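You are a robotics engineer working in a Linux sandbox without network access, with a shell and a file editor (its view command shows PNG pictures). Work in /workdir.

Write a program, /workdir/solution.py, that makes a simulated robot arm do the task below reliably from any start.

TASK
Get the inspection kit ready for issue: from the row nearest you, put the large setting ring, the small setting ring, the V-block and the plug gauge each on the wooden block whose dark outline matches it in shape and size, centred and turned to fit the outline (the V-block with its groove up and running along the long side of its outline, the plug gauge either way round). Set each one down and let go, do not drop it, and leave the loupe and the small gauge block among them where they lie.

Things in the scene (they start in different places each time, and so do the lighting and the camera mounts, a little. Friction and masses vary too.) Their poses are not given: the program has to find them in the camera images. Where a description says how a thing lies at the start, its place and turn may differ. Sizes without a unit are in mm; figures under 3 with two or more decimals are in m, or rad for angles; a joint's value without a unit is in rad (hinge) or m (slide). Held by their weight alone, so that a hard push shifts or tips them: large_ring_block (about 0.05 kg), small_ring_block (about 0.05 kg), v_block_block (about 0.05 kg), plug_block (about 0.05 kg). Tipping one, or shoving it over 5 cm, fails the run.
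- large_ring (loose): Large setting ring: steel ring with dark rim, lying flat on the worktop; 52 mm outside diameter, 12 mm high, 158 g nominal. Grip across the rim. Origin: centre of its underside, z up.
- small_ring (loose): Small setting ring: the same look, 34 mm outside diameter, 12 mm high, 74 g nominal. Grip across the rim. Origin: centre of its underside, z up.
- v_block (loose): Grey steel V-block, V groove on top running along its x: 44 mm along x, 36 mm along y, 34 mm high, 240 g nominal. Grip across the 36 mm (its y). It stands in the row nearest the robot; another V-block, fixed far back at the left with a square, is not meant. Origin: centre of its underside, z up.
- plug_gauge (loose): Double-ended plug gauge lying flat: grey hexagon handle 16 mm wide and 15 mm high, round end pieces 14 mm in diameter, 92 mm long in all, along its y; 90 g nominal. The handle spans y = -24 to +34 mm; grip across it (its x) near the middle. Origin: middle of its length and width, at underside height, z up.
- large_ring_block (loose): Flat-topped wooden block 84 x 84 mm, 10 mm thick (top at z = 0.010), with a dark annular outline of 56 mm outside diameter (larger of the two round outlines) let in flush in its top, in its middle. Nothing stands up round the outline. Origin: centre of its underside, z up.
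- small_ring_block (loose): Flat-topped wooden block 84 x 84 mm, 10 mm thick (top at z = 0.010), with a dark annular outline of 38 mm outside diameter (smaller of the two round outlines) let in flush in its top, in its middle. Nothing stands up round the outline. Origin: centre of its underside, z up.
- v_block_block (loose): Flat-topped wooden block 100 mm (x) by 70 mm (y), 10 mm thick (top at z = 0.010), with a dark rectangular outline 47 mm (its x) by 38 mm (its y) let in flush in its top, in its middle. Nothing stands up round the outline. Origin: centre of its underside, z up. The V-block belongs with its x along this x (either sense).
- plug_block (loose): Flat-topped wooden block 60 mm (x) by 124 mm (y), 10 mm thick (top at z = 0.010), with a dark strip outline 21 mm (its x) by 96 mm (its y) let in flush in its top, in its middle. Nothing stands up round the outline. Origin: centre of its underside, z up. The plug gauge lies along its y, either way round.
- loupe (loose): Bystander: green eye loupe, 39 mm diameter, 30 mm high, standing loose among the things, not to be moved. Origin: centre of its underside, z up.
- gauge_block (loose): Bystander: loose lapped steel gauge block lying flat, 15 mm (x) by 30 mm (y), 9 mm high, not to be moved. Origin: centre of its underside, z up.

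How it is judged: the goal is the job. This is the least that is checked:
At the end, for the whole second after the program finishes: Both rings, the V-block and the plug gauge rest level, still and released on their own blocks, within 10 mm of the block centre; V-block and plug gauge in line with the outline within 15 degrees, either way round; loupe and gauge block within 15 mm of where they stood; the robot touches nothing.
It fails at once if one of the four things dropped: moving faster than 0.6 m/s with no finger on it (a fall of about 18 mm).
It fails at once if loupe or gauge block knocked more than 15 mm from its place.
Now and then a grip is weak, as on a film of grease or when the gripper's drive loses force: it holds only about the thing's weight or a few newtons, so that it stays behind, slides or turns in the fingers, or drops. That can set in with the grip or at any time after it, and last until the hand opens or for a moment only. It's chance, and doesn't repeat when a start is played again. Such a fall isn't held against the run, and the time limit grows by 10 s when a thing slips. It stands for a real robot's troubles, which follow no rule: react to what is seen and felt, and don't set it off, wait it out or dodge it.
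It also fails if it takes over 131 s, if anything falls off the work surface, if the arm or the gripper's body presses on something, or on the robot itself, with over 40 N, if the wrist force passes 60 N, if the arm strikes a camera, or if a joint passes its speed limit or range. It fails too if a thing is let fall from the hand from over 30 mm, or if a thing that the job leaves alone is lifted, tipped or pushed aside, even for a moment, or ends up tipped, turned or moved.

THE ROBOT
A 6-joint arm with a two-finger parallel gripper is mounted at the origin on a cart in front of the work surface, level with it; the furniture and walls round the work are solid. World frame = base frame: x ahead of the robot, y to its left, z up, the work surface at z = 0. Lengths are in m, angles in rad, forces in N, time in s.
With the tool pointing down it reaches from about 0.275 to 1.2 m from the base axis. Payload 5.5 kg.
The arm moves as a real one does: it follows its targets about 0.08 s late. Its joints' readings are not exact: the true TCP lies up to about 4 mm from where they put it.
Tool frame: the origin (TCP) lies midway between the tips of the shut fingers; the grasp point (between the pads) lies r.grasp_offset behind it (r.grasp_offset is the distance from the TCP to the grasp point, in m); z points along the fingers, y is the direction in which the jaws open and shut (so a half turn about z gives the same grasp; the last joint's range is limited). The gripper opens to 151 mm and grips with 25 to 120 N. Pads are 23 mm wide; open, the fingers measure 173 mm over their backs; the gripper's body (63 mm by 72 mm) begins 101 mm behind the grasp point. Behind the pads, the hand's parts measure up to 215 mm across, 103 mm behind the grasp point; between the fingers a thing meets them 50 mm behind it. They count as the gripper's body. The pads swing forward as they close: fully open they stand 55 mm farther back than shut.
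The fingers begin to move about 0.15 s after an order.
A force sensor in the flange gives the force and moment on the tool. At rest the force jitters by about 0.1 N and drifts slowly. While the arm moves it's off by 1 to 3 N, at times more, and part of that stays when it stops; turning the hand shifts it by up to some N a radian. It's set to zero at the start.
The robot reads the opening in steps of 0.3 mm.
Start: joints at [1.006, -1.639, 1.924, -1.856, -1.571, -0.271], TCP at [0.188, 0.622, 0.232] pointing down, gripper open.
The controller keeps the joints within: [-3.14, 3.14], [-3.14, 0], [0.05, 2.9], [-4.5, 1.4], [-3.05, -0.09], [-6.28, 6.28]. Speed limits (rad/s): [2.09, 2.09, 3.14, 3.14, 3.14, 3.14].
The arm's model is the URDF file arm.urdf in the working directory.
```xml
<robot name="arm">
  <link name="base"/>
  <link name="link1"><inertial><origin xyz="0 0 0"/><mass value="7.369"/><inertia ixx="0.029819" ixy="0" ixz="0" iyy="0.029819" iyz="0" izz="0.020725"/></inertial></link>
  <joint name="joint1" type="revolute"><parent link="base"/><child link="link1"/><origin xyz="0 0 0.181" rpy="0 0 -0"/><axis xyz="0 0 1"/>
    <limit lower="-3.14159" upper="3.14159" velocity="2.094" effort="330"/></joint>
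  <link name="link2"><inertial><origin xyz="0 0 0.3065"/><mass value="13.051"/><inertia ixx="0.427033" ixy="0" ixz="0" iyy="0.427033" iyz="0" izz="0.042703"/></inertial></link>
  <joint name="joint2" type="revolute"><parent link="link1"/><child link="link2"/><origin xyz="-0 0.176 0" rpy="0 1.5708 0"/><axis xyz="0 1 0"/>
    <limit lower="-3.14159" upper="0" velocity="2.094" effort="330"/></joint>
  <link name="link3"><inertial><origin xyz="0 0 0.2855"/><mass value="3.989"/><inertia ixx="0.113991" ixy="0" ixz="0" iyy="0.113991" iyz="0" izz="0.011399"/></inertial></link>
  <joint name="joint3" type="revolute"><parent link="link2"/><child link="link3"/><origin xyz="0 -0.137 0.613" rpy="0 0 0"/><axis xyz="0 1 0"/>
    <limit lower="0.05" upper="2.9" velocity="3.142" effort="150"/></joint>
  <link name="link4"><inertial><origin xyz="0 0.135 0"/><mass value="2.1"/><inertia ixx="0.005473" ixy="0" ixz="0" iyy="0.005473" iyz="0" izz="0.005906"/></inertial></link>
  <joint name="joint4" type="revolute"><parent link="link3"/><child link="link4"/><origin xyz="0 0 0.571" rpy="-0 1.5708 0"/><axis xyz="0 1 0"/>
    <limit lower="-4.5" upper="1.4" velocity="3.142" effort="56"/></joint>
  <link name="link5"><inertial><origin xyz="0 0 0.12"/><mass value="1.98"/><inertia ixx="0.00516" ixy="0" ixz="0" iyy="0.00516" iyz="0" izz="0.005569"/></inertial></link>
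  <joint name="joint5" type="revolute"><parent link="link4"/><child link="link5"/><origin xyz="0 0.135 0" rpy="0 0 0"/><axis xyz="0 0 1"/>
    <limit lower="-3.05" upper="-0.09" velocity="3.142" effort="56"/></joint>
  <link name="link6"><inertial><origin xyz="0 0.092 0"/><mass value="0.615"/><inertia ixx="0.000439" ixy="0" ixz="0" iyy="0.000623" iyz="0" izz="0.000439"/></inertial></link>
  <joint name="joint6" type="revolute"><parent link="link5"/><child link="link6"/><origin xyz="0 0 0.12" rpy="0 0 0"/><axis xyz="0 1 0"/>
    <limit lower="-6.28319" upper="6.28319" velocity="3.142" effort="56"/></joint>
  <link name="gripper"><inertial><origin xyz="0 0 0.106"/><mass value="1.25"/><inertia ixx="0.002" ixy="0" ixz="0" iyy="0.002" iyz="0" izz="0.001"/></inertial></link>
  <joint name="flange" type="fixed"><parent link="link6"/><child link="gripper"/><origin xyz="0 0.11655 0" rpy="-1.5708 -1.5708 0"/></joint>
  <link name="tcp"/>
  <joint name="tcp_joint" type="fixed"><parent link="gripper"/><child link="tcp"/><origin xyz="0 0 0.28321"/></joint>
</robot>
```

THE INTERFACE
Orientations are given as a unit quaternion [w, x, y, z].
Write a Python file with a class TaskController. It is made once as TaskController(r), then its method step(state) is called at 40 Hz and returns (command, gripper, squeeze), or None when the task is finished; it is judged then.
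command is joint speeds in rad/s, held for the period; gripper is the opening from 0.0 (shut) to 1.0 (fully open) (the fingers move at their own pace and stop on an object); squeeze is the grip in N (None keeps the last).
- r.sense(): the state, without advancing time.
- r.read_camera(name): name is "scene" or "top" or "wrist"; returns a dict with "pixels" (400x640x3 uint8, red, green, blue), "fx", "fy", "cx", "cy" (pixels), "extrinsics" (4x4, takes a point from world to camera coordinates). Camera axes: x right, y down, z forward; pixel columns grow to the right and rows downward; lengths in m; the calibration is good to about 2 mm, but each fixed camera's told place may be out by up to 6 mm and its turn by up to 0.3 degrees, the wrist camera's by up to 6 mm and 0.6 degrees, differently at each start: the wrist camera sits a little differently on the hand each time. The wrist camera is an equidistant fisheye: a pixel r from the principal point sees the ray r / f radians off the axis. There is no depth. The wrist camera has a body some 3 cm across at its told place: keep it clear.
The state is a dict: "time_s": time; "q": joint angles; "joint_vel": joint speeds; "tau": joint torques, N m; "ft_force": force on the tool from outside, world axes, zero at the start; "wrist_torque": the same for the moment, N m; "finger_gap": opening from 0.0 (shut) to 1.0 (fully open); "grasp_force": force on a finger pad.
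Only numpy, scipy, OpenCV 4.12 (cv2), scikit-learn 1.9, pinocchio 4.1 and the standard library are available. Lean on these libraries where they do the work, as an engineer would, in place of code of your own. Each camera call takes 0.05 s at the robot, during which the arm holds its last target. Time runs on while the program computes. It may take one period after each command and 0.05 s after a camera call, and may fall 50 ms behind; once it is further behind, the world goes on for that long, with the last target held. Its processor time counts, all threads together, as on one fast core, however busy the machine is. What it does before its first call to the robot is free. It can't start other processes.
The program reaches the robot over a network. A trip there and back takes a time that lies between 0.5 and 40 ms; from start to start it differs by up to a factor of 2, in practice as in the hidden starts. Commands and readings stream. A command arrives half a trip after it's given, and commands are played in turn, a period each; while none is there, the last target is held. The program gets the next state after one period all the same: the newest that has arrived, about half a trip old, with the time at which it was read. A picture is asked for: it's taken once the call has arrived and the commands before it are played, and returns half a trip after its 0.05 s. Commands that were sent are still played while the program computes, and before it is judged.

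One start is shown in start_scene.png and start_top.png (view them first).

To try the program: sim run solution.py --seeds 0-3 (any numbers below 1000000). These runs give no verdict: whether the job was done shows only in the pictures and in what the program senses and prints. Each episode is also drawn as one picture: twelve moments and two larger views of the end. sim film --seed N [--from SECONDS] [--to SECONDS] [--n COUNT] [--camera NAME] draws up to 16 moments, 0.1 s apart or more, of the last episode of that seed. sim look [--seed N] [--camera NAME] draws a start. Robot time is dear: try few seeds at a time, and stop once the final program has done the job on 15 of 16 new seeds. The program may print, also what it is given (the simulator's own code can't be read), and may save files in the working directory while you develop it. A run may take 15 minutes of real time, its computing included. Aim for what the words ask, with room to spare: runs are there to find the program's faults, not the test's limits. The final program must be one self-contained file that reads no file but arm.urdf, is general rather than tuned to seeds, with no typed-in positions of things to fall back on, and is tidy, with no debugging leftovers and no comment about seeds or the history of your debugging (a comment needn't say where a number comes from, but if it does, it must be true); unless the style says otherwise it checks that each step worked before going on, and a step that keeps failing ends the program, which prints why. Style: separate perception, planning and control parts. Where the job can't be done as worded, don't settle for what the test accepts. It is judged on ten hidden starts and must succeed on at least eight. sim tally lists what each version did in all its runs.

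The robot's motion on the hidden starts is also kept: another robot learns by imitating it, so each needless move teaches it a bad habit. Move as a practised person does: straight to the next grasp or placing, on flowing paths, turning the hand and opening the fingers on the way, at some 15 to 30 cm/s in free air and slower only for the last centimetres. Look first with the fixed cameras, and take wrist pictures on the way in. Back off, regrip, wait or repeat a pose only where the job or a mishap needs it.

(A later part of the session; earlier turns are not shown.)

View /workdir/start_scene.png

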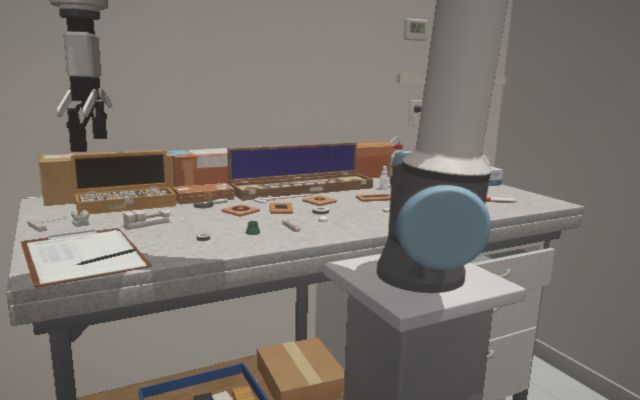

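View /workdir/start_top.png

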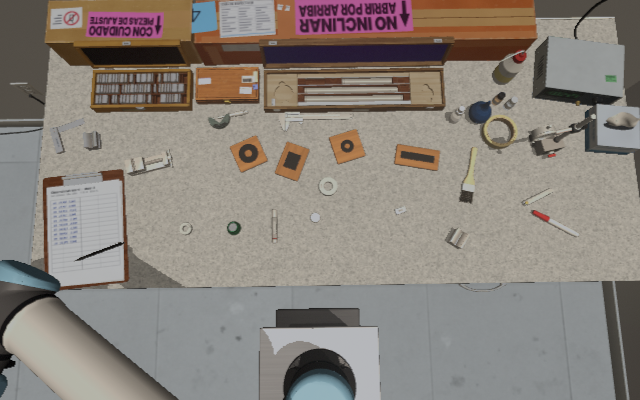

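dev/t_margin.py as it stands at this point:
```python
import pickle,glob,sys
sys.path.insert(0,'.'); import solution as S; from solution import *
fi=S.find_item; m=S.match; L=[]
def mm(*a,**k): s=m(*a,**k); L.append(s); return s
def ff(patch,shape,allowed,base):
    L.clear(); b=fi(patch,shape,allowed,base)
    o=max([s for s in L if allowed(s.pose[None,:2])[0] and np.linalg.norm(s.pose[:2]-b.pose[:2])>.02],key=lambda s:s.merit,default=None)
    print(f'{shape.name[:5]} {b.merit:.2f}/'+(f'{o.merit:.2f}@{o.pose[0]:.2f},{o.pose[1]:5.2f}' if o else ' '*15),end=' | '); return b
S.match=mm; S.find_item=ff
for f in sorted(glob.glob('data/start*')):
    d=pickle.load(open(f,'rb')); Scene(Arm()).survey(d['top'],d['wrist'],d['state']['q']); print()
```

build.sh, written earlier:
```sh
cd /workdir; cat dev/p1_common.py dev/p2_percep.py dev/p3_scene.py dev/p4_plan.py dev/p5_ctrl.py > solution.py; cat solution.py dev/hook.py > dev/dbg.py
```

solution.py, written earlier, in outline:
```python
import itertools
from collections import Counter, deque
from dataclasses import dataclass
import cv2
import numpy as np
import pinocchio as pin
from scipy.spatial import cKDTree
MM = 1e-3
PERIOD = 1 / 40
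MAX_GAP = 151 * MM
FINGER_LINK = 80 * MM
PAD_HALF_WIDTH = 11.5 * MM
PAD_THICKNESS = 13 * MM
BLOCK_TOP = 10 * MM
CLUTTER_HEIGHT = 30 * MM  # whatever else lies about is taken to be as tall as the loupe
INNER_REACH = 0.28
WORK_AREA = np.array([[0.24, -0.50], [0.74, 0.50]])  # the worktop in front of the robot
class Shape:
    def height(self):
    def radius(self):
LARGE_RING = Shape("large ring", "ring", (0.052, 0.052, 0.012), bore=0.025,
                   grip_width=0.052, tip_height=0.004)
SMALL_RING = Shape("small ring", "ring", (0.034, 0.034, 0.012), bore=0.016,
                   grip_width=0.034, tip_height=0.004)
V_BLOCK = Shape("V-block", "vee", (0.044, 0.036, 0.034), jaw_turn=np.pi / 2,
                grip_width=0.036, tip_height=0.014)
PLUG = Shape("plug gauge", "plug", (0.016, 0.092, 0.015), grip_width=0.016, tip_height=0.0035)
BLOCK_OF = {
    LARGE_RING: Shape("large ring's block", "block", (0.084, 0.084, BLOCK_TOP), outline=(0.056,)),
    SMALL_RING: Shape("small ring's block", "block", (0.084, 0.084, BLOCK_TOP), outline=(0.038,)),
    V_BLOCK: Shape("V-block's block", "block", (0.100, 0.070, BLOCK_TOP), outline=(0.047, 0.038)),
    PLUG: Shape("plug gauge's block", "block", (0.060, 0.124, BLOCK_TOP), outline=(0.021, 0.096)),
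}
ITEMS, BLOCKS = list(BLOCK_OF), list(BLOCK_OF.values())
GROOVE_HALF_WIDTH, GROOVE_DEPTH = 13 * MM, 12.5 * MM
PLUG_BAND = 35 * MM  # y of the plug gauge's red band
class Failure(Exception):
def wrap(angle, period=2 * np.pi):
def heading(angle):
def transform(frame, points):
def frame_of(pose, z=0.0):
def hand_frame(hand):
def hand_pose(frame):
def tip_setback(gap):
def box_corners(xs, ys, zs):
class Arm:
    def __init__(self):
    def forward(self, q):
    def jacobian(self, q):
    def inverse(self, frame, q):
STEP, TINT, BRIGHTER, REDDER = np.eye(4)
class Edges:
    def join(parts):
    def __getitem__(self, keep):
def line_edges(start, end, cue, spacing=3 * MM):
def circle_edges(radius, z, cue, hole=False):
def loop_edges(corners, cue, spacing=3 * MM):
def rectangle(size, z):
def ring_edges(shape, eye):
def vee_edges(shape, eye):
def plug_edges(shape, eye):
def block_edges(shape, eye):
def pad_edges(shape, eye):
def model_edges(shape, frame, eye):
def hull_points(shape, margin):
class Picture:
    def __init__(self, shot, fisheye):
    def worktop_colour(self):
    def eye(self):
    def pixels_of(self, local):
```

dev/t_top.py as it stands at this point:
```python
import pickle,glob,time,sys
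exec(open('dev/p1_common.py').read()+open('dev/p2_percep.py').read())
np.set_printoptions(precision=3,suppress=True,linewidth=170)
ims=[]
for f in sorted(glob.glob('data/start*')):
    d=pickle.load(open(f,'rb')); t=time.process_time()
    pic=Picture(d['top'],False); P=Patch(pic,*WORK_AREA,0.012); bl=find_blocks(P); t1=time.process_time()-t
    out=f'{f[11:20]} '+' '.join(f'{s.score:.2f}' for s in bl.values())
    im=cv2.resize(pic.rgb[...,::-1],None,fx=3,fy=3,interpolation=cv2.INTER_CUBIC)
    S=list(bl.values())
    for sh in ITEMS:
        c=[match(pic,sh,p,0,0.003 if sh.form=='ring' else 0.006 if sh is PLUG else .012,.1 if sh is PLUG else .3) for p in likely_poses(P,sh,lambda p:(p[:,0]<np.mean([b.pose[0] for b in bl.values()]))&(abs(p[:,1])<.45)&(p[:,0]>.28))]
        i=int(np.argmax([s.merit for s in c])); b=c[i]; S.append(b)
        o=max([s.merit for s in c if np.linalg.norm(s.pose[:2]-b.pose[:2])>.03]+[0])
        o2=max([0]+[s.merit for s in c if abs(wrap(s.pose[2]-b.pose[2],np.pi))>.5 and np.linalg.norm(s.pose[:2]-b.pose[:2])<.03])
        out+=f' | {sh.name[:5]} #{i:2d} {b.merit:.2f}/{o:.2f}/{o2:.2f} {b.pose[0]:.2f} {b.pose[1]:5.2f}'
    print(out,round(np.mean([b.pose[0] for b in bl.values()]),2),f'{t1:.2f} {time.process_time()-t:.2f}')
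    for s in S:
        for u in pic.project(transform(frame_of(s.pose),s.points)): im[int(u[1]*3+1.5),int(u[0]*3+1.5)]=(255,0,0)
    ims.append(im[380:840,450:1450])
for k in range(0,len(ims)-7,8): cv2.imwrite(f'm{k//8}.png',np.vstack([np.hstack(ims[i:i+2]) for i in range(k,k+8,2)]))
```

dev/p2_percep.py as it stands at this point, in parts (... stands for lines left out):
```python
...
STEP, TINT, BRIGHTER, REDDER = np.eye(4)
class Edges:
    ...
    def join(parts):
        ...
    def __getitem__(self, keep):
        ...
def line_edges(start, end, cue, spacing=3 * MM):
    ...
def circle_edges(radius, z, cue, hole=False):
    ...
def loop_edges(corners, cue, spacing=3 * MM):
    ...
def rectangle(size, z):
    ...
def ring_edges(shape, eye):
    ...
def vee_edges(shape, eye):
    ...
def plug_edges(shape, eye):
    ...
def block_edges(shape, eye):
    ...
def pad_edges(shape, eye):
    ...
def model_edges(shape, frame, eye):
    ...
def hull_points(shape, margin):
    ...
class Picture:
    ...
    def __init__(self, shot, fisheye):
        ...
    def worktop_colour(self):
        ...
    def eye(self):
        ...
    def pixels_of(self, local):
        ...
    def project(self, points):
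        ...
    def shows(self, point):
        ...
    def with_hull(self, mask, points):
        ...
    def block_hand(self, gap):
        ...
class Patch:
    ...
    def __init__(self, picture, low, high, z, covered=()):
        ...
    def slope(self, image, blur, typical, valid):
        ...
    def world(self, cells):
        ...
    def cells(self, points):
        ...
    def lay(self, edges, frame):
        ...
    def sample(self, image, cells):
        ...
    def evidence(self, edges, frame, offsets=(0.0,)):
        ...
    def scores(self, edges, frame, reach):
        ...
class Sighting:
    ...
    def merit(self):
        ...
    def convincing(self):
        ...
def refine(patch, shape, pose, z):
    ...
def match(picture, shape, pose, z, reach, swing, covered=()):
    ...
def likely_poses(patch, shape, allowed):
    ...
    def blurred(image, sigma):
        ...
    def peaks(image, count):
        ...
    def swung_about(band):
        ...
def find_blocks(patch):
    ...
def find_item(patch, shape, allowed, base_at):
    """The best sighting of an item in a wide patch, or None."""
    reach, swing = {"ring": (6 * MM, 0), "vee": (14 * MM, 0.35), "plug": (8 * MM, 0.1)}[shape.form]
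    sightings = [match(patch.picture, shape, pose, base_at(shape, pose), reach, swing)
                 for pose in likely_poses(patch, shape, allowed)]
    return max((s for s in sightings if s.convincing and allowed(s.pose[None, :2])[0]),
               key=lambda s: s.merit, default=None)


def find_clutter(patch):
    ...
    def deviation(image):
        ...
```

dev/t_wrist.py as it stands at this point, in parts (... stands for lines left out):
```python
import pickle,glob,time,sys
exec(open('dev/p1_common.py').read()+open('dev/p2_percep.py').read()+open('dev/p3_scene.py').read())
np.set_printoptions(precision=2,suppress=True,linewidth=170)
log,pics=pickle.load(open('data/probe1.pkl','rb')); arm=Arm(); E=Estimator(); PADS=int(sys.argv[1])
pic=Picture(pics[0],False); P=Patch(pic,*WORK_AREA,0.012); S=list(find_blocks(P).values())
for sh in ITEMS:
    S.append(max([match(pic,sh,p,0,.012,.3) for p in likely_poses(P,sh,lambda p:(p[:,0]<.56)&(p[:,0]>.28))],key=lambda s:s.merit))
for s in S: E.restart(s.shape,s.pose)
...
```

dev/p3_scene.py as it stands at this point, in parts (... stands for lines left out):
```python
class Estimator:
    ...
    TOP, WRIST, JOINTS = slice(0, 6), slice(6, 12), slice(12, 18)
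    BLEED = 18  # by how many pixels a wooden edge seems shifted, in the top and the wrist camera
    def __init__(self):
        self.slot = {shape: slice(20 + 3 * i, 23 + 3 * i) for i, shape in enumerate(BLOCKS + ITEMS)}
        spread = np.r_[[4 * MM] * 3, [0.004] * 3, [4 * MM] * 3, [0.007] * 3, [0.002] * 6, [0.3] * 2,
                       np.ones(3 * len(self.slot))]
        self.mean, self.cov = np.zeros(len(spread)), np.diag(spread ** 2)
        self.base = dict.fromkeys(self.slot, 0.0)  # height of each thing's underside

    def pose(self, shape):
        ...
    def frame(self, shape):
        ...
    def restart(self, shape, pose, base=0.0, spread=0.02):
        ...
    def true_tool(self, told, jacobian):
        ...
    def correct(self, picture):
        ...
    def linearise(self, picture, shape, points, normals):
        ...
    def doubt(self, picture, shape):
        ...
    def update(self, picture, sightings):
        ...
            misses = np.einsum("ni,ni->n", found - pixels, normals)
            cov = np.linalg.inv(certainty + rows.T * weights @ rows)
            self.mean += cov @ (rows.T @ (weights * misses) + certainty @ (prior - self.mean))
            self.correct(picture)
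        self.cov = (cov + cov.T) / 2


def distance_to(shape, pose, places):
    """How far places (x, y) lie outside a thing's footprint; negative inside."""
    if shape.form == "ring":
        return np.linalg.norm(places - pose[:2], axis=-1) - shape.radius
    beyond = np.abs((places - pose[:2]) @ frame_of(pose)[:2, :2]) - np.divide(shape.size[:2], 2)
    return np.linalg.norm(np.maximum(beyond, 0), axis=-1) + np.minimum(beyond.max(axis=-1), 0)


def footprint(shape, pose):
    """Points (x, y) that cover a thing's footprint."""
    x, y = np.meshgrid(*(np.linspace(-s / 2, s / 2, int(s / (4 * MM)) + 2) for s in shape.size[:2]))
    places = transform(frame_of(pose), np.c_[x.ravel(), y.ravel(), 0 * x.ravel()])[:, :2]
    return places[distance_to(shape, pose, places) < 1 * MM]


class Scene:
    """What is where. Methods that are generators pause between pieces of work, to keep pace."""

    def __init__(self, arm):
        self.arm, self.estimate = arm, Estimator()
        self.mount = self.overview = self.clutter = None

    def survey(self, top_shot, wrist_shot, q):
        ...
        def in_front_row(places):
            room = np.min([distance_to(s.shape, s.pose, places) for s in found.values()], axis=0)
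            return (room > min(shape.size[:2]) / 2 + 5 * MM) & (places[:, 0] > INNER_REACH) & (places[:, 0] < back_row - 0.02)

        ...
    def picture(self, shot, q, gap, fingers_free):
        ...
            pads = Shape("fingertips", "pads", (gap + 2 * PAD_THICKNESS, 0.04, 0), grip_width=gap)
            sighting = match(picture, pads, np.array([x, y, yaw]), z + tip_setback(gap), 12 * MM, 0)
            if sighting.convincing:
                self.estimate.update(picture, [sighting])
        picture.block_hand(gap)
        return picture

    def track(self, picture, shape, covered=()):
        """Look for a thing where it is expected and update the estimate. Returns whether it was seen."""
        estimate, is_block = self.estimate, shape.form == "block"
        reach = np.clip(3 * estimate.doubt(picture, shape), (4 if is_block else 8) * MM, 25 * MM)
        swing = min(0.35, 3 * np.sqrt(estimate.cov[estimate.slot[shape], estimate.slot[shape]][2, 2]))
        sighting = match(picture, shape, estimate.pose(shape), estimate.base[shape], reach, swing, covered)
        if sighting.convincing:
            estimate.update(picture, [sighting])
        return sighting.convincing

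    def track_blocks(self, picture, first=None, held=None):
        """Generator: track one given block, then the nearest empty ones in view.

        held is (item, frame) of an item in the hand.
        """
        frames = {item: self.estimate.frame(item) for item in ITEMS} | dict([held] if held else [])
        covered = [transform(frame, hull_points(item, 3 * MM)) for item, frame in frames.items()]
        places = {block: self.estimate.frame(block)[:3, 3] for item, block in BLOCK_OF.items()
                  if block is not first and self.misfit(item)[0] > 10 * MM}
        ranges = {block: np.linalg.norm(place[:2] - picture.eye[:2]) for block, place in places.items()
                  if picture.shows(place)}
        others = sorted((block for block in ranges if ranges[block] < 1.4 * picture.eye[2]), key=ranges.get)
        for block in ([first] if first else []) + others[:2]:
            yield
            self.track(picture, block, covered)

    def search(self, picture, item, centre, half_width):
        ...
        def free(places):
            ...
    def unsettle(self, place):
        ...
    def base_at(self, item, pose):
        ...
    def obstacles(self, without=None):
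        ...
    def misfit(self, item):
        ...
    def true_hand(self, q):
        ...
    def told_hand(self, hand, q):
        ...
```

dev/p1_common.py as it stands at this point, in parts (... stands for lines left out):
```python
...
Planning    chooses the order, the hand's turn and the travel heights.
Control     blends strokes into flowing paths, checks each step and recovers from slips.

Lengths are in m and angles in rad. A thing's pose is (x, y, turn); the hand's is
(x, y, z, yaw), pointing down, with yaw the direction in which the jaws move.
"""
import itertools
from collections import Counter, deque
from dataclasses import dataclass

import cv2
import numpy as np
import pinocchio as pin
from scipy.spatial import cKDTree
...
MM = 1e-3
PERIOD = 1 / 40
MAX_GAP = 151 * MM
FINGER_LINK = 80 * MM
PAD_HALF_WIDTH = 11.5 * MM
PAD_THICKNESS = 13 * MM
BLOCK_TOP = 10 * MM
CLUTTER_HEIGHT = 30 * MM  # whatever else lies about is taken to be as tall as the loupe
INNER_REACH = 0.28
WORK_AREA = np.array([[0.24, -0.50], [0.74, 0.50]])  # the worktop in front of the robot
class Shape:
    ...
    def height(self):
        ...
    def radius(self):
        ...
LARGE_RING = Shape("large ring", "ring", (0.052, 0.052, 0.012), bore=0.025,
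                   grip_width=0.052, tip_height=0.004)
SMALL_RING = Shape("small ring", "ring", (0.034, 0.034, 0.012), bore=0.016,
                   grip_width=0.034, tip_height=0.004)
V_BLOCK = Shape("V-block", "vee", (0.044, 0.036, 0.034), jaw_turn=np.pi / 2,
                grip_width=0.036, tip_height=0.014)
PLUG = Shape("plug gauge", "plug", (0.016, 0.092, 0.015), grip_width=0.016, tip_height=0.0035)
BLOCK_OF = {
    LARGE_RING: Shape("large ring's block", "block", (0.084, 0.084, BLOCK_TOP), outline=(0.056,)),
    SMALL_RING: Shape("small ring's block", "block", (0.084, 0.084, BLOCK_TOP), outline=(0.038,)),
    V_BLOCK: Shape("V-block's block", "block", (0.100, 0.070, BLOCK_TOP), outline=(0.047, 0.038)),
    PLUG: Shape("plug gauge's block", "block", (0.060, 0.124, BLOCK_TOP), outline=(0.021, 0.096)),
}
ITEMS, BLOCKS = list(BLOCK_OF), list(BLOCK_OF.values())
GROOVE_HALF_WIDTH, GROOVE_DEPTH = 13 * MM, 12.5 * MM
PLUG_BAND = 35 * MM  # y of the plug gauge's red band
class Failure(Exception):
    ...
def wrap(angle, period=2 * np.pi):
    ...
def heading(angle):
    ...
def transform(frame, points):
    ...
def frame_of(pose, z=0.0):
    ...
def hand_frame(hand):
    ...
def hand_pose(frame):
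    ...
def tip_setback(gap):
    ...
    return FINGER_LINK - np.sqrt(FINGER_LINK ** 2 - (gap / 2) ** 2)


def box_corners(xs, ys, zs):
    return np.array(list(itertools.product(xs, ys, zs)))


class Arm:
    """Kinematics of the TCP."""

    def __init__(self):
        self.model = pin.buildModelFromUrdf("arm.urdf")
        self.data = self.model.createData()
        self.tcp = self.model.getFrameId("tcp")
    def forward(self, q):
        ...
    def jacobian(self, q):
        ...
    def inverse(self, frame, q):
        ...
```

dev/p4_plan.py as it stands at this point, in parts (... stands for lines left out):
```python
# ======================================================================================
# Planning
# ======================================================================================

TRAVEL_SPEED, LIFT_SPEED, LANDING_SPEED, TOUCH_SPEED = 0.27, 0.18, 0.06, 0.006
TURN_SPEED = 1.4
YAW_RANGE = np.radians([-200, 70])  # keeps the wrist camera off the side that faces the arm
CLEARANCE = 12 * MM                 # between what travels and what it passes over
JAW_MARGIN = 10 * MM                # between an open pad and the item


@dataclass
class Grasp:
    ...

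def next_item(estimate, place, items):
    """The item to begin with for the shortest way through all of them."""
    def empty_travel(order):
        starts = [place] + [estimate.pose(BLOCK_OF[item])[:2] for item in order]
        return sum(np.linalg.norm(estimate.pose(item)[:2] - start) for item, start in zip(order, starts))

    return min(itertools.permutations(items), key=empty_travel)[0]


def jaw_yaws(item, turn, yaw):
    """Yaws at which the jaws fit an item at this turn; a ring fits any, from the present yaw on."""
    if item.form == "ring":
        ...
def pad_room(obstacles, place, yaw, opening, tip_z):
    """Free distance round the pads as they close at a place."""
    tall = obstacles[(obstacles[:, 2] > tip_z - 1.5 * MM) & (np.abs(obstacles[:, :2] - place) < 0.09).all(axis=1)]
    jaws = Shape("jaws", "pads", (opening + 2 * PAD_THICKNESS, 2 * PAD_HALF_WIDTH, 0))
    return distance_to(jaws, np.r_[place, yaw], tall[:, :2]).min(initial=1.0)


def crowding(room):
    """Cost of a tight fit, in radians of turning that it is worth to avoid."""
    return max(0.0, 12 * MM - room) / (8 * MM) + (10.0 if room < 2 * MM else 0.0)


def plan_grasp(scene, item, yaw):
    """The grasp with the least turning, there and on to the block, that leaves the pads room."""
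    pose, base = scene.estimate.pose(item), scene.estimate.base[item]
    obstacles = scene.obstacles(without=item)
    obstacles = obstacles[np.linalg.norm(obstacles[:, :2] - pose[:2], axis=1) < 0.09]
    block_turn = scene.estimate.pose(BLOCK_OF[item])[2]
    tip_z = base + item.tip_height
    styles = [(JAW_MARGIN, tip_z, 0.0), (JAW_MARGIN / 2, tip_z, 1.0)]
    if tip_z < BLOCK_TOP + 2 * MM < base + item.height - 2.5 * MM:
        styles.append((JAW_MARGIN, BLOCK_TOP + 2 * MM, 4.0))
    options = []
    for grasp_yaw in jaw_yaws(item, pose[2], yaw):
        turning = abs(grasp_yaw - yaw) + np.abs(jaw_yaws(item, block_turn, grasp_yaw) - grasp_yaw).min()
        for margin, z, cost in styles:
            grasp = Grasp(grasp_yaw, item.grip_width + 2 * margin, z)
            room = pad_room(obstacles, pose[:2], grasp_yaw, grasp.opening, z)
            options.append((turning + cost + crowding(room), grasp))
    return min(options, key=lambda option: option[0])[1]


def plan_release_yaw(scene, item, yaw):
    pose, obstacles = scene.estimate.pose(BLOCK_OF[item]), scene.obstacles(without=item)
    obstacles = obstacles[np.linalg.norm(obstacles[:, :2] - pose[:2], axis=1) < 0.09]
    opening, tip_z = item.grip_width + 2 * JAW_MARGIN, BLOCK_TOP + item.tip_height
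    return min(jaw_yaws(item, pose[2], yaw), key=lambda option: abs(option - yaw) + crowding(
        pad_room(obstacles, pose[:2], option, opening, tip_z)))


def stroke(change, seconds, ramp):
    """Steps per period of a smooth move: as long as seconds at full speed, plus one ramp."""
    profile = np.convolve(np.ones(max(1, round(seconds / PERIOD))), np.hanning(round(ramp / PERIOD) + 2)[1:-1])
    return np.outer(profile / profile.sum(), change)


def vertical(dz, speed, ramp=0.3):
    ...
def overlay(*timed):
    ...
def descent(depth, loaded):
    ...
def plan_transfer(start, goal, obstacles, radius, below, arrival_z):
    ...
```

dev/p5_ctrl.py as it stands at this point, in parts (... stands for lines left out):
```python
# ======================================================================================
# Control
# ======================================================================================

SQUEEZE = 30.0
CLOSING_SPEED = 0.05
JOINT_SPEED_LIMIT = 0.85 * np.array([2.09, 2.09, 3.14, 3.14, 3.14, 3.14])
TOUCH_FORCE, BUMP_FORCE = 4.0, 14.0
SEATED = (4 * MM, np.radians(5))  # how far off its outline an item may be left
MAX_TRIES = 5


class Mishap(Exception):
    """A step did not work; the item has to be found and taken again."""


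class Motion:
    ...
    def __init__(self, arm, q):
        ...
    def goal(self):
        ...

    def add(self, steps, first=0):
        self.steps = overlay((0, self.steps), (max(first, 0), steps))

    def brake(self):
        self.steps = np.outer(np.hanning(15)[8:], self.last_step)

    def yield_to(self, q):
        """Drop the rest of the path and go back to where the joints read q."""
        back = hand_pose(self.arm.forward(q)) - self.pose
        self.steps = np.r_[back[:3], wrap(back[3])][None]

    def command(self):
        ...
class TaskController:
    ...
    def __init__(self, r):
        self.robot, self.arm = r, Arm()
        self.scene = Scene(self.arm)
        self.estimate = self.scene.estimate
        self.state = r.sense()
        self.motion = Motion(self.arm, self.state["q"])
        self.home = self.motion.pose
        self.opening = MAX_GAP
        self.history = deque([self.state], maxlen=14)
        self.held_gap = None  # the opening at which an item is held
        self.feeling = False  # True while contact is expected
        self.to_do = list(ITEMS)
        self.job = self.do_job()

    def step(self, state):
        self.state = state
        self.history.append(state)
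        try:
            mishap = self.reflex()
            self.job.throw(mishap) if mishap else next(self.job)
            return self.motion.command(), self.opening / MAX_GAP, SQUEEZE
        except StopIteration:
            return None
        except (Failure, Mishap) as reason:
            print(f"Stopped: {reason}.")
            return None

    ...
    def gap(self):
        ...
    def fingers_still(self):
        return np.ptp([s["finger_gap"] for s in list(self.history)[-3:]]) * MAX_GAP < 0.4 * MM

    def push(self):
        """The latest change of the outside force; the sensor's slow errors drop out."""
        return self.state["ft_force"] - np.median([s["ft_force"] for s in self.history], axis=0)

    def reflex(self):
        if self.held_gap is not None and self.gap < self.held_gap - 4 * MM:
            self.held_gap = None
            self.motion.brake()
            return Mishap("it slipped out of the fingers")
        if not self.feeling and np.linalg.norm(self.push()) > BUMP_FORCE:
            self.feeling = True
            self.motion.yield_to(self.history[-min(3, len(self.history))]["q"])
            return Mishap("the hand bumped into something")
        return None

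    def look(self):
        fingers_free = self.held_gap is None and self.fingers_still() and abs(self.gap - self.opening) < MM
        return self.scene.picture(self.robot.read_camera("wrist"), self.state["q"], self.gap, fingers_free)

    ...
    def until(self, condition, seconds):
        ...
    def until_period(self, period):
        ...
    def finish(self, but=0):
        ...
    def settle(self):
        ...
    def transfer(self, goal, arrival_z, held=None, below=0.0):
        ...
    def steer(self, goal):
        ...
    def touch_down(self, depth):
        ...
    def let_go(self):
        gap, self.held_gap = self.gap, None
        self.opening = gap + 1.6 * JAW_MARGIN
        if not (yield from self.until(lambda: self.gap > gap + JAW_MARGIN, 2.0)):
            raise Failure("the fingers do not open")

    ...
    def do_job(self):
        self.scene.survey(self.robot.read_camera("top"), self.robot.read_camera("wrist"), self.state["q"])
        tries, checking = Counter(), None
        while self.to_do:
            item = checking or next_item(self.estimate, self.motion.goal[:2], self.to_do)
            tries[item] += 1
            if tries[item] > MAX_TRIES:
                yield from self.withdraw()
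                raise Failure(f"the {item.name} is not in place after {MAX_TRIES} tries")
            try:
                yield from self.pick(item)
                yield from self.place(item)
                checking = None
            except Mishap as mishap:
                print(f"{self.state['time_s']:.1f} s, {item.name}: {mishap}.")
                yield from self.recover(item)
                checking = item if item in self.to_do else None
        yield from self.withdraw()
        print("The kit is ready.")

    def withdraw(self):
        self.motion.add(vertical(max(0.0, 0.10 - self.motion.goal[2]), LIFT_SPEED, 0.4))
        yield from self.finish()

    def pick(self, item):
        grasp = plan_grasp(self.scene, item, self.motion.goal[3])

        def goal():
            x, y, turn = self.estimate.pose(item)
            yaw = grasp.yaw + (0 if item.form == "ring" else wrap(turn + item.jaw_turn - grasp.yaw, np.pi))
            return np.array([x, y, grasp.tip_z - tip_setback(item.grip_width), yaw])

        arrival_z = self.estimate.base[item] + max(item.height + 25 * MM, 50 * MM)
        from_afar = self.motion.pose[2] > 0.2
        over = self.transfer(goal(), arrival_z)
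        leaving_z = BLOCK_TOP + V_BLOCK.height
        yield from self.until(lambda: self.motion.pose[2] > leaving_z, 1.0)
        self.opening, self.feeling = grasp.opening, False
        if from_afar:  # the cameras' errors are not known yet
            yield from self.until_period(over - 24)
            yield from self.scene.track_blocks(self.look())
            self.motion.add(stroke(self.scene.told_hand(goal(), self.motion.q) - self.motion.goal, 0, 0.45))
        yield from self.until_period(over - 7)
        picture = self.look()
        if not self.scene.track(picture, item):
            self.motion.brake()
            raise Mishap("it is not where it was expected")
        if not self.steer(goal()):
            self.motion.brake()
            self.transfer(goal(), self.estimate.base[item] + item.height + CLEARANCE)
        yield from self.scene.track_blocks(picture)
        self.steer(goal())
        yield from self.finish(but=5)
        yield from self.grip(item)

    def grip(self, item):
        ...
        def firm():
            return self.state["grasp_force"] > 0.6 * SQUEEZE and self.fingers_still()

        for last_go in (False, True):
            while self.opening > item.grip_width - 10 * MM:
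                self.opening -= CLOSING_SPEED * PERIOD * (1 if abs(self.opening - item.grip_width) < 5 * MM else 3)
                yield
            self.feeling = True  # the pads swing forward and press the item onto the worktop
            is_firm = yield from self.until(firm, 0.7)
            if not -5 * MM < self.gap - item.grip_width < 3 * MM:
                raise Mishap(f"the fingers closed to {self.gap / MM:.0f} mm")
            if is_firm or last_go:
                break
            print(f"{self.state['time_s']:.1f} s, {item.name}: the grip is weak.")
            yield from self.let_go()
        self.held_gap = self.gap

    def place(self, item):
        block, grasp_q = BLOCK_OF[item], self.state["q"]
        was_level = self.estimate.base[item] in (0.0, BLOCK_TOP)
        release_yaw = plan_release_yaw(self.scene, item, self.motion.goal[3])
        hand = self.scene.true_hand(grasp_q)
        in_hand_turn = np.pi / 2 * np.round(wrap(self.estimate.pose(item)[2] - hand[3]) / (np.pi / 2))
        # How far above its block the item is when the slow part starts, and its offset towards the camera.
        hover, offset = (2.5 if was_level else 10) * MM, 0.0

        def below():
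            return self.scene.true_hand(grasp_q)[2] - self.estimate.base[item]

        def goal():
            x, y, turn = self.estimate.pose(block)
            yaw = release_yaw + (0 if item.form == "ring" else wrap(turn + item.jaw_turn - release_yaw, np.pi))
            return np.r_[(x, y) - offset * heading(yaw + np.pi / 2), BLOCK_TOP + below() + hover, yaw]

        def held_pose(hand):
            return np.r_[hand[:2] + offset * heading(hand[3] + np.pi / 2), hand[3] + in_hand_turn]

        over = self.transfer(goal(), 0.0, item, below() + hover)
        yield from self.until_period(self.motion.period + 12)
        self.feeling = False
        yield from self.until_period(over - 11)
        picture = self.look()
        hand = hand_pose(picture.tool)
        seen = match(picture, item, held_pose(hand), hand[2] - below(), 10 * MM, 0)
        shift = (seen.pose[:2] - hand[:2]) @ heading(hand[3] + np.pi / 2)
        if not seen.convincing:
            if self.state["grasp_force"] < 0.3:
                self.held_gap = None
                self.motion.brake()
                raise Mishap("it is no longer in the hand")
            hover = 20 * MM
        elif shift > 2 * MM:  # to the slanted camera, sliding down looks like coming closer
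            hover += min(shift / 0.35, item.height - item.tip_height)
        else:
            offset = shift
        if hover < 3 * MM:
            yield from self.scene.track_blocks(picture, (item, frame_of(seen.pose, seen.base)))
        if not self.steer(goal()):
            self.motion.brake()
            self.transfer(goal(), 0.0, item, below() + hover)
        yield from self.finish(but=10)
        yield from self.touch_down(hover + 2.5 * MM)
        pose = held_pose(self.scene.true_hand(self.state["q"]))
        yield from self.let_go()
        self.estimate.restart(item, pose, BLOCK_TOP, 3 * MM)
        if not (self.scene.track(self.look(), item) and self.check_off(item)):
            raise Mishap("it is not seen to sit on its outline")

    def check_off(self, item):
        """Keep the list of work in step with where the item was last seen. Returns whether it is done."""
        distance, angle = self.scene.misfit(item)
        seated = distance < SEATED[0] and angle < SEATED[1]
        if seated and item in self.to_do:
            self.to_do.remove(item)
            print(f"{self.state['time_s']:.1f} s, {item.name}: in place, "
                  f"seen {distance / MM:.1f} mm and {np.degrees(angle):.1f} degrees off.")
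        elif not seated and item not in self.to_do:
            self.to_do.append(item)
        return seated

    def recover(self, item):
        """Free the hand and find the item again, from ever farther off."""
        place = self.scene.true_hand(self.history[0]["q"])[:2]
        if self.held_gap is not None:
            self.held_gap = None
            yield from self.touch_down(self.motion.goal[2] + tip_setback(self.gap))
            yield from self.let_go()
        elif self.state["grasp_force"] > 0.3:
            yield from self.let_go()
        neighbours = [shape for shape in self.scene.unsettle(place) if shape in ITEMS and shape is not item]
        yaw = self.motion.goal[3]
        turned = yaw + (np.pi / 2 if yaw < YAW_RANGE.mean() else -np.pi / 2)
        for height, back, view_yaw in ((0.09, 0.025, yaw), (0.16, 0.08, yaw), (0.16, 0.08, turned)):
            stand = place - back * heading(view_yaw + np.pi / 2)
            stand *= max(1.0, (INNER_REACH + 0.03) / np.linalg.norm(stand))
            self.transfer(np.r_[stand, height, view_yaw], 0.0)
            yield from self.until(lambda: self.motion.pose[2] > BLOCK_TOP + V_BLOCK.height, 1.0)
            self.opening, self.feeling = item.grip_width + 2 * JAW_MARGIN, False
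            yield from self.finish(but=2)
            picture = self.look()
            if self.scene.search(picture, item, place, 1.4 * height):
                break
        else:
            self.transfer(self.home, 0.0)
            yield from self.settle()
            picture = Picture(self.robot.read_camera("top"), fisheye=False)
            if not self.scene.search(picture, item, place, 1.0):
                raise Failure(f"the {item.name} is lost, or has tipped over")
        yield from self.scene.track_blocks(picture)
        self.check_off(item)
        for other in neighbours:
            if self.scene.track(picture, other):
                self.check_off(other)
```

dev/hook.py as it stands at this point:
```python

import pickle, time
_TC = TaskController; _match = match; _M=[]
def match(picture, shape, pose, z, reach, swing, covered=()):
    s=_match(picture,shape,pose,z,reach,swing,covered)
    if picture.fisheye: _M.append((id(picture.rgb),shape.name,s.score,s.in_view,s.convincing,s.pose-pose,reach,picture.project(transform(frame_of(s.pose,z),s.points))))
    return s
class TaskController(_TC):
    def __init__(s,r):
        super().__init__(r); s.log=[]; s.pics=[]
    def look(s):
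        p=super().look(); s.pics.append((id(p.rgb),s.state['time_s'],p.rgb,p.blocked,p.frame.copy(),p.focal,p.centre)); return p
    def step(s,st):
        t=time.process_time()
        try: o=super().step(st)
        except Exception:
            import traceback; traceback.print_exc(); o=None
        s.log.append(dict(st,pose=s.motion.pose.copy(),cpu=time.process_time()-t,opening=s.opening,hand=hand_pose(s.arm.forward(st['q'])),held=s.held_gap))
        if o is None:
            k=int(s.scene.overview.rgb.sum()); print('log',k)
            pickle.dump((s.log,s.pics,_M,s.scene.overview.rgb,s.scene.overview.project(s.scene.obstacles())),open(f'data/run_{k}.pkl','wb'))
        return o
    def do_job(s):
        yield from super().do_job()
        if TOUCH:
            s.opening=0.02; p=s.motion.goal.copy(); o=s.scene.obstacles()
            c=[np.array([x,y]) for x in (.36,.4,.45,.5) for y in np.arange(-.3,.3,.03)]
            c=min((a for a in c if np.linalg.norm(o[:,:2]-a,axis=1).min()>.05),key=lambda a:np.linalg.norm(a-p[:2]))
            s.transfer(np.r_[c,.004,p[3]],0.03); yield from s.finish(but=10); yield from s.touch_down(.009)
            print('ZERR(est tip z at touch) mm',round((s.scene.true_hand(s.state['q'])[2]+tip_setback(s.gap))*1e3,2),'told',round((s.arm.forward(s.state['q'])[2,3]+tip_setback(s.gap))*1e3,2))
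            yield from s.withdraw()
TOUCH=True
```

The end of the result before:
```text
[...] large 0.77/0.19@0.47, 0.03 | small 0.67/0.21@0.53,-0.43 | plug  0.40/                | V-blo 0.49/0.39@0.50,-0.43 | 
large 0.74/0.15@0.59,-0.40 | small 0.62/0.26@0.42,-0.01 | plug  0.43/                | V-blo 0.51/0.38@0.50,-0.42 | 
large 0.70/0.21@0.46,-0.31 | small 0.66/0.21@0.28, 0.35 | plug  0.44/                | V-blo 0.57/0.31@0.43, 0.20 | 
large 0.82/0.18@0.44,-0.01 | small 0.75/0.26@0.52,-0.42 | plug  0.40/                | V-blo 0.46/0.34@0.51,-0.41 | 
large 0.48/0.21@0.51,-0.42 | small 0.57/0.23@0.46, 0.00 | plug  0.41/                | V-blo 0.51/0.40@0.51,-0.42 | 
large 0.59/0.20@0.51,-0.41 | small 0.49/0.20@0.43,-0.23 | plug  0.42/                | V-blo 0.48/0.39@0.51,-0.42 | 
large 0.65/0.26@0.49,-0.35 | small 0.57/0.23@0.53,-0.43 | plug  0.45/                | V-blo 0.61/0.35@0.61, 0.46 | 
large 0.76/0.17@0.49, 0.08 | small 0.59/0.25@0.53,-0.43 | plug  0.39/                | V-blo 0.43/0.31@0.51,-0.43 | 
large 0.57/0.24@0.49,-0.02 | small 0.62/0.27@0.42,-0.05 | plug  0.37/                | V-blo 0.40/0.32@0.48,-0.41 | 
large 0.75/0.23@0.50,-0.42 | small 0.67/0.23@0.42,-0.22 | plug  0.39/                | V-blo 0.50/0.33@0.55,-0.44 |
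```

```bash
cd /workdir; python3 - <<'E'
import pickle,glob,numpy as np,sys
sys.path.insert(0,'.'); from solution import *
for f in glob.glob('data/run_*'):
    log=pickle.load(open(f,'rb'))[0]; o=[]
    for a,b in zip(log,log[1:]):
        if a['held'] is None and b['held']: g=b['held']; z0=b['hand'][2]; o.append(f"gap {g*1e3:.1f} tip {(z0+tip_setback(g)-.0004)*1e3:.1f}")
        if a['held'] and not b['held']: o.append(f"dz {(b['hand'][2]-z0)*1e3:.1f} |")
    print(*o)
E
```

```text
gap 31.6 tip 2.9 dz 10.3 | gap 34.9 tip 14.5 dz 10.3 | gap 49.6 tip 4.2 dz 10.5 | gap 13.5 tip 4.6 dz 10.3 |
gap 31.9 tip 2.8 dz 10.3 | gap 34.9 tip 13.1 dz 10.2 | gap 13.8 tip 3.0 dz 10.5 | gap 49.9 tip 4.1 dz 10.5 |
gap 34.9 tip 14.2 dz 10.4 | gap 13.5 tip 4.3 dz 10.6 | gap 49.6 tip 4.9 dz 10.3 | gap 31.6 tip 4.1 dz 10.5 |
gap 13.5 tip 3.2 dz 10.2 | gap 31.6 tip 3.7 dz 10.4 | gap 34.9 tip 13.7 dz 10.4 | gap 49.6 tip 4.5 dz 10.2 |
gap 31.6 tip 2.1 dz 10.3 | gap 49.9 tip 2.1 dz 8.1 | gap 13.8 tip 2.0 dz 10.4 | gap 34.9 tip 12.5 dz 10.6 |
gap 31.9 tip 3.3 dz 10.0 | gap 13.8 tip 2.4 dz 10.3 | gap 49.9 tip 3.0 dz 16.9 | gap 34.9 tip 14.3 dz 10.5 |
gap 49.6 tip 2.4 dz 10.7 | gap 31.6 tip 2.9 dz 10.3 | gap 34.9 tip 13.7 dz 10.1 | gap 13.8 tip 2.1 dz 10.6 |
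```

```bash
cd /workdir; python3 - <<'E'
s=open('dev/p2_percep.py').read()
s=s.replace('''    return max((s for s in sightings if s.convincing and allowed(s.pose[None, :2])[0]),
               key=lambda s: s.merit, default=None)
''','''    darkest = 20 if patch.picture.fisheye else 70  # the wrist camera looks into the hand's shadow
    steel = np.float32((np.abs(patch.warmth) < 0.12) & (patch.rgb[..., 1] > darkest))

    def rank(sighting):
        body = footprint(shape, sighting.pose)
        cells = patch.cells(np.c_[body, np.full(len(body), sighting.base + 0.8 * shape.height)])
        return sighting.merit * (1.0 if shape.form == "ring" else patch.sample(steel, cells[None]).mean())

    return max((s for s in sightings if s.convincing and allowed(s.pose[None, :2])[0]), key=rank, default=None)
''')
open('dev/p2_percep.py','w').write(s)

s=open('dev/p3_scene.py').read()
a=s.index("def distance_to"); b=s.index("class Scene"); geo=s[a:b]; s=s[:a]+s[b:]
s=s.replace("[0.002] * 6","[0.0015] * 6").replace("back_row - 0.02","back_row - 0.03")
s=s.replace('''def track_blocks(self, picture, first=None, held=None):
        """Generator: track one given block, then the nearest empty ones in view.

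        held is (item, frame) of an item in the hand.
        """
        frames = {item: self.estimate.frame(item) for item in ITEMS} | dict([held] if held else [])
        covered = [transform(frame, hull_points(item, 3 * MM)) for item, frame in frames.items()]
''','''def track_blocks(self, picture, first=None):
        """Generator: track one given block, then the nearest empty ones in view."""
''')
s=s.replace("self.track(picture, block, covered)","self.track(picture, block)").replace("def track(self, picture, shape, covered=()):","def track(self, picture, shape):")
s=s.replace('''        sighting = match(picture, shape, estimate.pose(shape)''','''        covered = [transform(estimate.frame(item), hull_points(item, 3 * MM)) for item in ITEMS if is_block]
        sighting = match(picture, shape, estimate.pose(shape)''')
open('dev/p3_scene.py','w').write(s)
s=open('dev/p1_common.py').read()
s=s.replace("class Arm:",geo+"class Arm:").replace("from collections import Counter, deque","from collections import Counter, deque")
open('dev/p1_common.py','w').write(s)

s=open('dev/p4_plan.py').read()
s=s.replace("TURN_SPEED = 1.4","TURN_SPEED = 1.6")
s=s.replace('''def plan_grasp(''','''def turning(estimate, item, yaw, grasp_yaw):
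    """How far the hand turns, from yaw to this grasp and on to the item's block."""
    release_yaws = jaw_yaws(item, estimate.pose(BLOCK_OF[item])[2], grasp_yaw)
    return abs(grasp_yaw - yaw) + np.abs(release_yaws - grasp_yaw).min()


def plan_grasp(''').replace("with the least turning, there and on to the block, that","with the least turning that")
s=s.replace("    block_turn = scene.estimate.pose(BLOCK_OF[item])[2]\n","").replace("        turning = abs(grasp_yaw - yaw) + np.abs(jaw_yaws(item, block_turn, grasp_yaw) - grasp_yaw).min()\n","        turn_cost = turning(scene.estimate, item, yaw, grasp_yaw)\n").replace("(turning + cost","(turn_cost + cost")
a=s.index("def plan_release_yaw"); b=s.index("def stroke")
s=s[:a]+'''def plan_release_yaw(scene, item, hand, following):
    """The yaw to set an item down at. With a ring, the hand may turn towards the following grasp."""
    estimate, wish = scene.estimate, hand[3]
    pose = estimate.pose(BLOCK_OF[item])
    if item.form == "ring" and following:
        ahead = min(jaw_yaws(following, estimate.pose(following)[2], wish),
                    key=lambda yaw: turning(estimate, following, hand[3], yaw))
        on_the_way = 0.6 * TURN_SPEED * np.linalg.norm(pose[:2] - hand[:2]) / TRAVEL_SPEED
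        wish += np.clip(ahead - wish, -on_the_way, on_the_way)
    obstacles = scene.obstacles(without=item)
    obstacles = obstacles[np.linalg.norm(obstacles[:, :2] - pose[:2], axis=1) < 0.09]
    opening, tip_z = item.grip_width + 2 * JAW_MARGIN, BLOCK_TOP + item.tip_height
    return min(jaw_yaws(item, pose[2], wish), key=lambda yaw: abs(yaw - wish) + crowding(
        pad_room(obstacles, pose[:2], yaw, opening, tip_z)))


'''+s[b:]
s=s.replace("    tall = obstacles[(obstacles[:, 2] > tip_z - 1.5 * MM) & (np.abs(obstacles[:, :2] - place) < 0.09).all(axis=1)]","    tall = obstacles[obstacles[:, 2] > tip_z - 1.5 * MM]")
s=s.replace('''for the shortest way through all of them."""''','''for the shortest way through all of them, or None."""''').replace("    return min(itertools.permutations(items), key=empty_travel)[0]","    return min(itertools.permutations(items), key=empty_travel)[0] if items else None")
open('dev/p4_plan.py','w').write(s)

s=open('dev/p5_ctrl.py').read()
s=s.replace("SQUEEZE = 30.0","SQUEEZE = 25.0")
s=s.replace('''    def yield_to''','''    def keep_above(self, z):
        """Let the rest of the path go no lower than z."""
        heights = np.maximum(self.pose[2] + np.cumsum(self.steps[:, 2]), min(z, self.pose[2]))
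        self.steps[:, 2] = np.diff(heights, prepend=self.pose[2])
        self.steps = self.steps[:np.flatnonzero(self.steps.any(axis=1)).max(initial=-1) + 1]

    def yield_to''')
s=s.replace('''        self.held_gap = None  # the opening at which an item is held
        self.feeling = False  # True while contact is expected
''','''        self.carrying = False  # True from the grip until the fingers are opened
        self.held_gap = None   # the opening at the grip, while slips are watched for
        self.feeling = False   # True while contact is expected
''')
s=s.replace("        except (Failure, Mishap) as reason:","        except (Failure, Mishap) as reason:")
s=s.replace('''    def reflex(self):''','''    def grip_stirred(self):
        """Whether the held item is felt to have moved in the fingers."""
        forces = [s["grasp_force"] for s in list(self.history)[-6:]]
        return self.gap < self.held_gap - 0.8 * MM or np.ptp(forces) > 2.5 or forces[-1] < 0.5 * SQUEEZE

    def reflex(self):''')
s=s.replace("fingers_free = self.held_gap is None and","fingers_free = not self.carrying and")
s=s.replace("        gap, self.held_gap = self.gap, None\n","        gap, self.held_gap, self.carrying = self.gap, None, False\n")
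s=s.replace("        self.held_gap = self.gap\n","        self.held_gap, self.carrying = self.gap, True\n")
a=s.index("        tries, checking"); b=s.index("    def withdraw")
s=s[:a]+'''        tries, lost = Counter(), None
        while self.to_do:
            item = lost or next_item(self.estimate, self.motion.goal[:2], self.to_do)
            tries[item] += 1
            if tries[item] > MAX_TRIES:
                raise Failure(f"the {item.name} is not in place after {MAX_TRIES} tries")
            try:
                if lost:
                    yield from self.recover(item)
                if item in self.to_do:
                    yield from self.pick(item)
                    yield from self.place(item)
                lost = None
            except Mishap as mishap:
                self.report(item, mishap)
                lost = item
        yield from self.withdraw()
        print("The kit is ready.")

    def report(self, item, news):
        print(f"{self.state['time_s']:.1f} s, {item.name}: {news}.")

'''+s[b:]
s=s.replace('''print(f"{self.state['time_s']:.1f} s, {item.name}: the grip is weak.")''','self.report(item, "the grip is weak")')
s=s.replace('''print(f"{self.state['time_s']:.1f} s, {item.name}: in place, "
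                  f"seen {distance / MM:.1f} mm and {np.degrees(angle):.1f} degrees off.")''','self.report(item, f"in place, seen {distance / MM:.1f} mm and {np.degrees(angle):.1f} degrees off")')
a=s.index("    def place"); b=s.index("    def check_off")
s=s[:a]+'''    def place(self, item):
        block, grasp_q, grasp_base = BLOCK_OF[item], self.state["q"], self.estimate.base[item]
        following = next_item(self.estimate, self.estimate.pose(block)[:2], [i for i in self.to_do if i is not item])
        release_yaw = plan_release_yaw(self.scene, item, self.motion.goal, following)
        turn_in_hand = np.pi / 2 * np.round((self.estimate.pose(item)[2] - self.motion.goal[3]) / (np.pi / 2))
        offset = 0.0  # of the item in the hand, towards the camera

        def below():
            return self.scene.true_hand(grasp_q)[2] - grasp_base

        def goal():
            x, y, turn = self.estimate.pose(block)
            yaw = release_yaw + (0 if item.form == "ring" else wrap(turn + item.jaw_turn - release_yaw, np.pi))
            return np.r_[(x, y) - offset * heading(yaw + np.pi / 2), BLOCK_TOP + below() + HOVER, yaw]

        def held_pose(hand):
            return np.r_[hand[:2] + offset * heading(hand[3] + np.pi / 2), hand[3] + turn_in_hand]

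        over = self.transfer(goal(), 0.0, item, below() + HOVER)
        yield from self.until_period(min(self.motion.period + 12, over - 11))
        self.feeling = False
        shifted = grasp_base not in (0.0, BLOCK_TOP)  # it was leaning, so it may hang askew
        while self.motion.period < over - 11:
            shifted |= self.grip_stirred()
            yield

        picture = self.look()
        hand = hand_pose(picture.tool)
        seen = match(picture, item, held_pose(hand), hand[2] - below(), 10 * MM, 0)
        if not seen.convincing and self.state["grasp_force"] < NO_GRIP:
            self.motion.brake()
            raise Mishap("it is no longer in the hand")
        forward = (seen.pose[:2] - hand[:2]) @ heading(hand[3] + np.pi / 2)
        if seen.convincing and forward < 2 * MM:
            offset = forward
        else:  # to the slanted camera, sliding down looks like moving forward
            shifted = True
        self.estimate.restart(item, seen.pose, seen.base)
        yield from self.scene.track_blocks(picture, block)
        if not self.steer(goal()):
            self.motion.brake()
            self.transfer(goal(), 0.0, item, below() + HOVER)

        lowest = self.motion.goal[2] - 2 * HOVER
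        while len(self.motion.steps) > 10 and not shifted:
            shifted = self.grip_stirred()
            yield
        if shifted:
            self.report(item, "it may have shifted in the fingers")
            self.motion.keep_above(self.motion.goal[2] + item.height - item.tip_height)
            yield from self.finish(but=10)
        yield from self.touch_down(self.motion.goal[2] - lowest)
        pose = held_pose(self.scene.true_hand(self.state["q"]))
        yield from self.let_go()

        self.estimate.restart(item, pose, BLOCK_TOP, 3 * MM)
        picture = self.look()
        seen = self.scene.track(picture, item)
        self.scene.track(picture, block)
        if not (seen and self.check_off(item)):
            raise Mishap("it is not seen to sit on its outline")

'''+s[b:]
s=s.replace("MAX_TRIES = 5","HOVER = 2.5 * MM                  # above the block, from where an item is felt down\nMAX_TRIES = 5").replace("TOUCH_FORCE, BUMP_FORCE = 4.0, 14.0","TOUCH_FORCE, BUMP_FORCE, NO_GRIP = 4.0, 14.0, 0.3")
a=s.index('        place = self.scene.true_hand(self.history[0]'); b=s.index("        yaw = self.motion.goal[3]\n        turned")
s=s[:a]+'''        if self.carrying:
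            place, self.held_gap = self.scene.true_hand(self.state["q"])[:2], None
            yield from self.until_period(self.motion.period + 6)
            if self.state["grasp_force"] > NO_GRIP:  # never open in mid-air on something
                yield from self.touch_down(self.motion.goal[2] + tip_setback(self.gap))
                place = self.motion.goal[:2]
            self.estimate.restart(item, np.r_[place, self.estimate.pose(item)[2]], BLOCK_TOP)
        if self.state["grasp_force"] > NO_GRIP:
            yield from self.let_go()
        self.carrying, place = False, self.estimate.pose(item)[:2]
        neighbours = [shape for shape in self.scene.unsettle(place) if shape is not item]
'''+s[b:]
s=s.replace('''        yield from self.scene.track_blocks(picture)
        self.check_off(item)
        for other in neighbours:
            if self.scene.track(picture, other):
                self.check_off(other)
''','''        for shape in neighbours:
            if self.scene.track(picture, shape) and shape in ITEMS:
                self.check_off(shape)
        self.check_off(item)
''')
s=s.replace("seated = distance < SEATED[0] and angle < SEATED[1]","seated = distance < SEATED[0] and angle < SEATED[1]")
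open('dev/p5_ctrl.py','w').write(s)

s=open('dev/hook.py').read()
s=s.replace("TOUCH=True","TOUCH=False\nDROP=False")
s=s.replace("        s.log.append(","""        if DROP and o is not None:
            d=s.__dict__.setdefault('drop',dict(n=0,left=0,seen=set(),rng=np.random.default_rng()))
            if s.held_gap is not None:
                key=round(s.held_gap*500)
                if d['n']==0: d['at']=int(d['rng'].integers(2,max(8,len(s.motion.steps)-25))); d['key']=len(s.to_do)
                d['n']+=1
                if d['n']==d['at'] and d['key'] not in d['seen']: d['seen'].add(d['key']); d['left']=4; print('  forced drop',round(st['time_s'],1),np.round(s.motion.pose,3))
            else: d['n']=0
            if d['left']: d['left']-=1; o=(o[0],(s.held_gap or s.gap)/MAX_GAP+.03,o[2])
        s.log.append(""")
open('dev/hook.py','w').write(s)
E
sh dev/build.sh; sed 's/^DROP=False/DROP=True/' dev/dbg.py > dev/drop.py; python3 dev/t_margin.py | cut -c80-;  sim run dev/drop.py --seeds 7,8
```

```text
      | V-blo 0.49/0.32@0.39,-0.01 | 
      | V-blo 0.56/0.33@0.50,-0.42 | 
      | V-blo 0.47/0.35@0.47, 0.20 | 
      | V-blo 0.54/0.39@0.50,-0.42 | 
      | V-blo 0.57/0.38@0.44,-0.20 | 
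      | V-blo 0.57/0.39@0.51,-0.42 | 
      | V-blo 0.56/0.34@0.44, 0.19 | 
      | V-blo 0.49/0.39@0.50,-0.43 | 
      | V-blo 0.51/0.38@0.50,-0.42 | 
      | V-blo 0.57/0.31@0.43, 0.20 | 
      | V-blo 0.46/0.34@0.51,-0.41 | 
      | V-blo 0.51/0.40@0.51,-0.42 | 
      | V-blo 0.48/0.39@0.51,-0.42 | 
      | V-blo 0.61/0.33@0.43, 0.16 | 
      | V-blo 0.43/0.31@0.51,-0.43 | 
      | V-blo 0.40/0.32@0.48,-0.41 | 
      | V-blo 0.50/0.32@0.47, 0.01 | 
seed 7: ran (34.25 s, 0.86 s of it while the program computed)
  peaks (forces smoothed over 0.04 s; joint_speed as a share of its limit): {'wrist_N': 7.43, 'joint_speed': 0.54}
  printed:
      forced drop 4.1 [0.507 0.312 0.032 0.554]
    4.4 s, plug gauge: it slipped out of the fingers.
    8.7 s, plug gauge: in place, seen 0.7 mm and 0.2 degrees off.
      forced drop 11.1 [ 0.537  0.148  0.033 -0.19 ]
    11.4 s, small ring: it slipped out of the fingers.
    17.1 s, small ring: in place, seen 0.2 mm and 0.0 degrees off.
      forced drop 19.6 [ 0.474 -0.351  0.016 -1.571]
    19.9 s, V-block: it slipped out of the fingers.
    24.2 s, V-block: in place, seen 0.3 mm and 0.2 degrees off.
      forced drop 26.9 [ 0.569 -0.084  0.027 -1.752]
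    27.2 s, large ring: it slipped out of the fingers.
    32.0 s, large ring: in place, seen 0.3 mm and 0.0 degrees off.
    The kit is ready.
    log 91644300
seed 8: ran (36.36 s, 0.69 s of it while the program computed)
  peaks (forces smoothed over 0.04 s; joint_speed as a share of its limit): {'wrist_N': 8.3, 'joint_speed': 0.52}
  printed:
      forced drop 3.8 [0.395 0.229 0.017 0.093]
    4.1 s, plug gauge: it slipped out of the fingers.
    9.5 s, plug gauge: in place, seen 1.1 mm and 0.8 degrees off.
      forced drop 12.4 [ 0.483 -0.273  0.046  0.282]
    12.8 s, small ring: it slipped out of the fingers.
    17.8 s, small ring: in place, seen 1.1 mm and 0.0 degrees off.
      forced drop 21.0 [ 0.513 -0.056  0.04   0.517]
    21.4 s, large ring: it slipped out of the fingers.
    26.3 s, large ring: in place, seen 1.0 mm and 0.0 degrees off.
      forced drop 29.6 [ 0.561  0.189  0.061 -1.689]
    29.9 s, V-block: it may have shifted in the fingers.
    29.9 s, V-block: it slipped out of the fingers.
    34.2 s, V-block: in place, seen 0.5 mm and 2.4 degrees off.
    The kit is ready.
    log 102736315
seed 7 drawn, picture: /workdir/pics/film_49_7.png
seed 8 drawn, picture: /workdir/pics/film_49_8.png
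2 run
```

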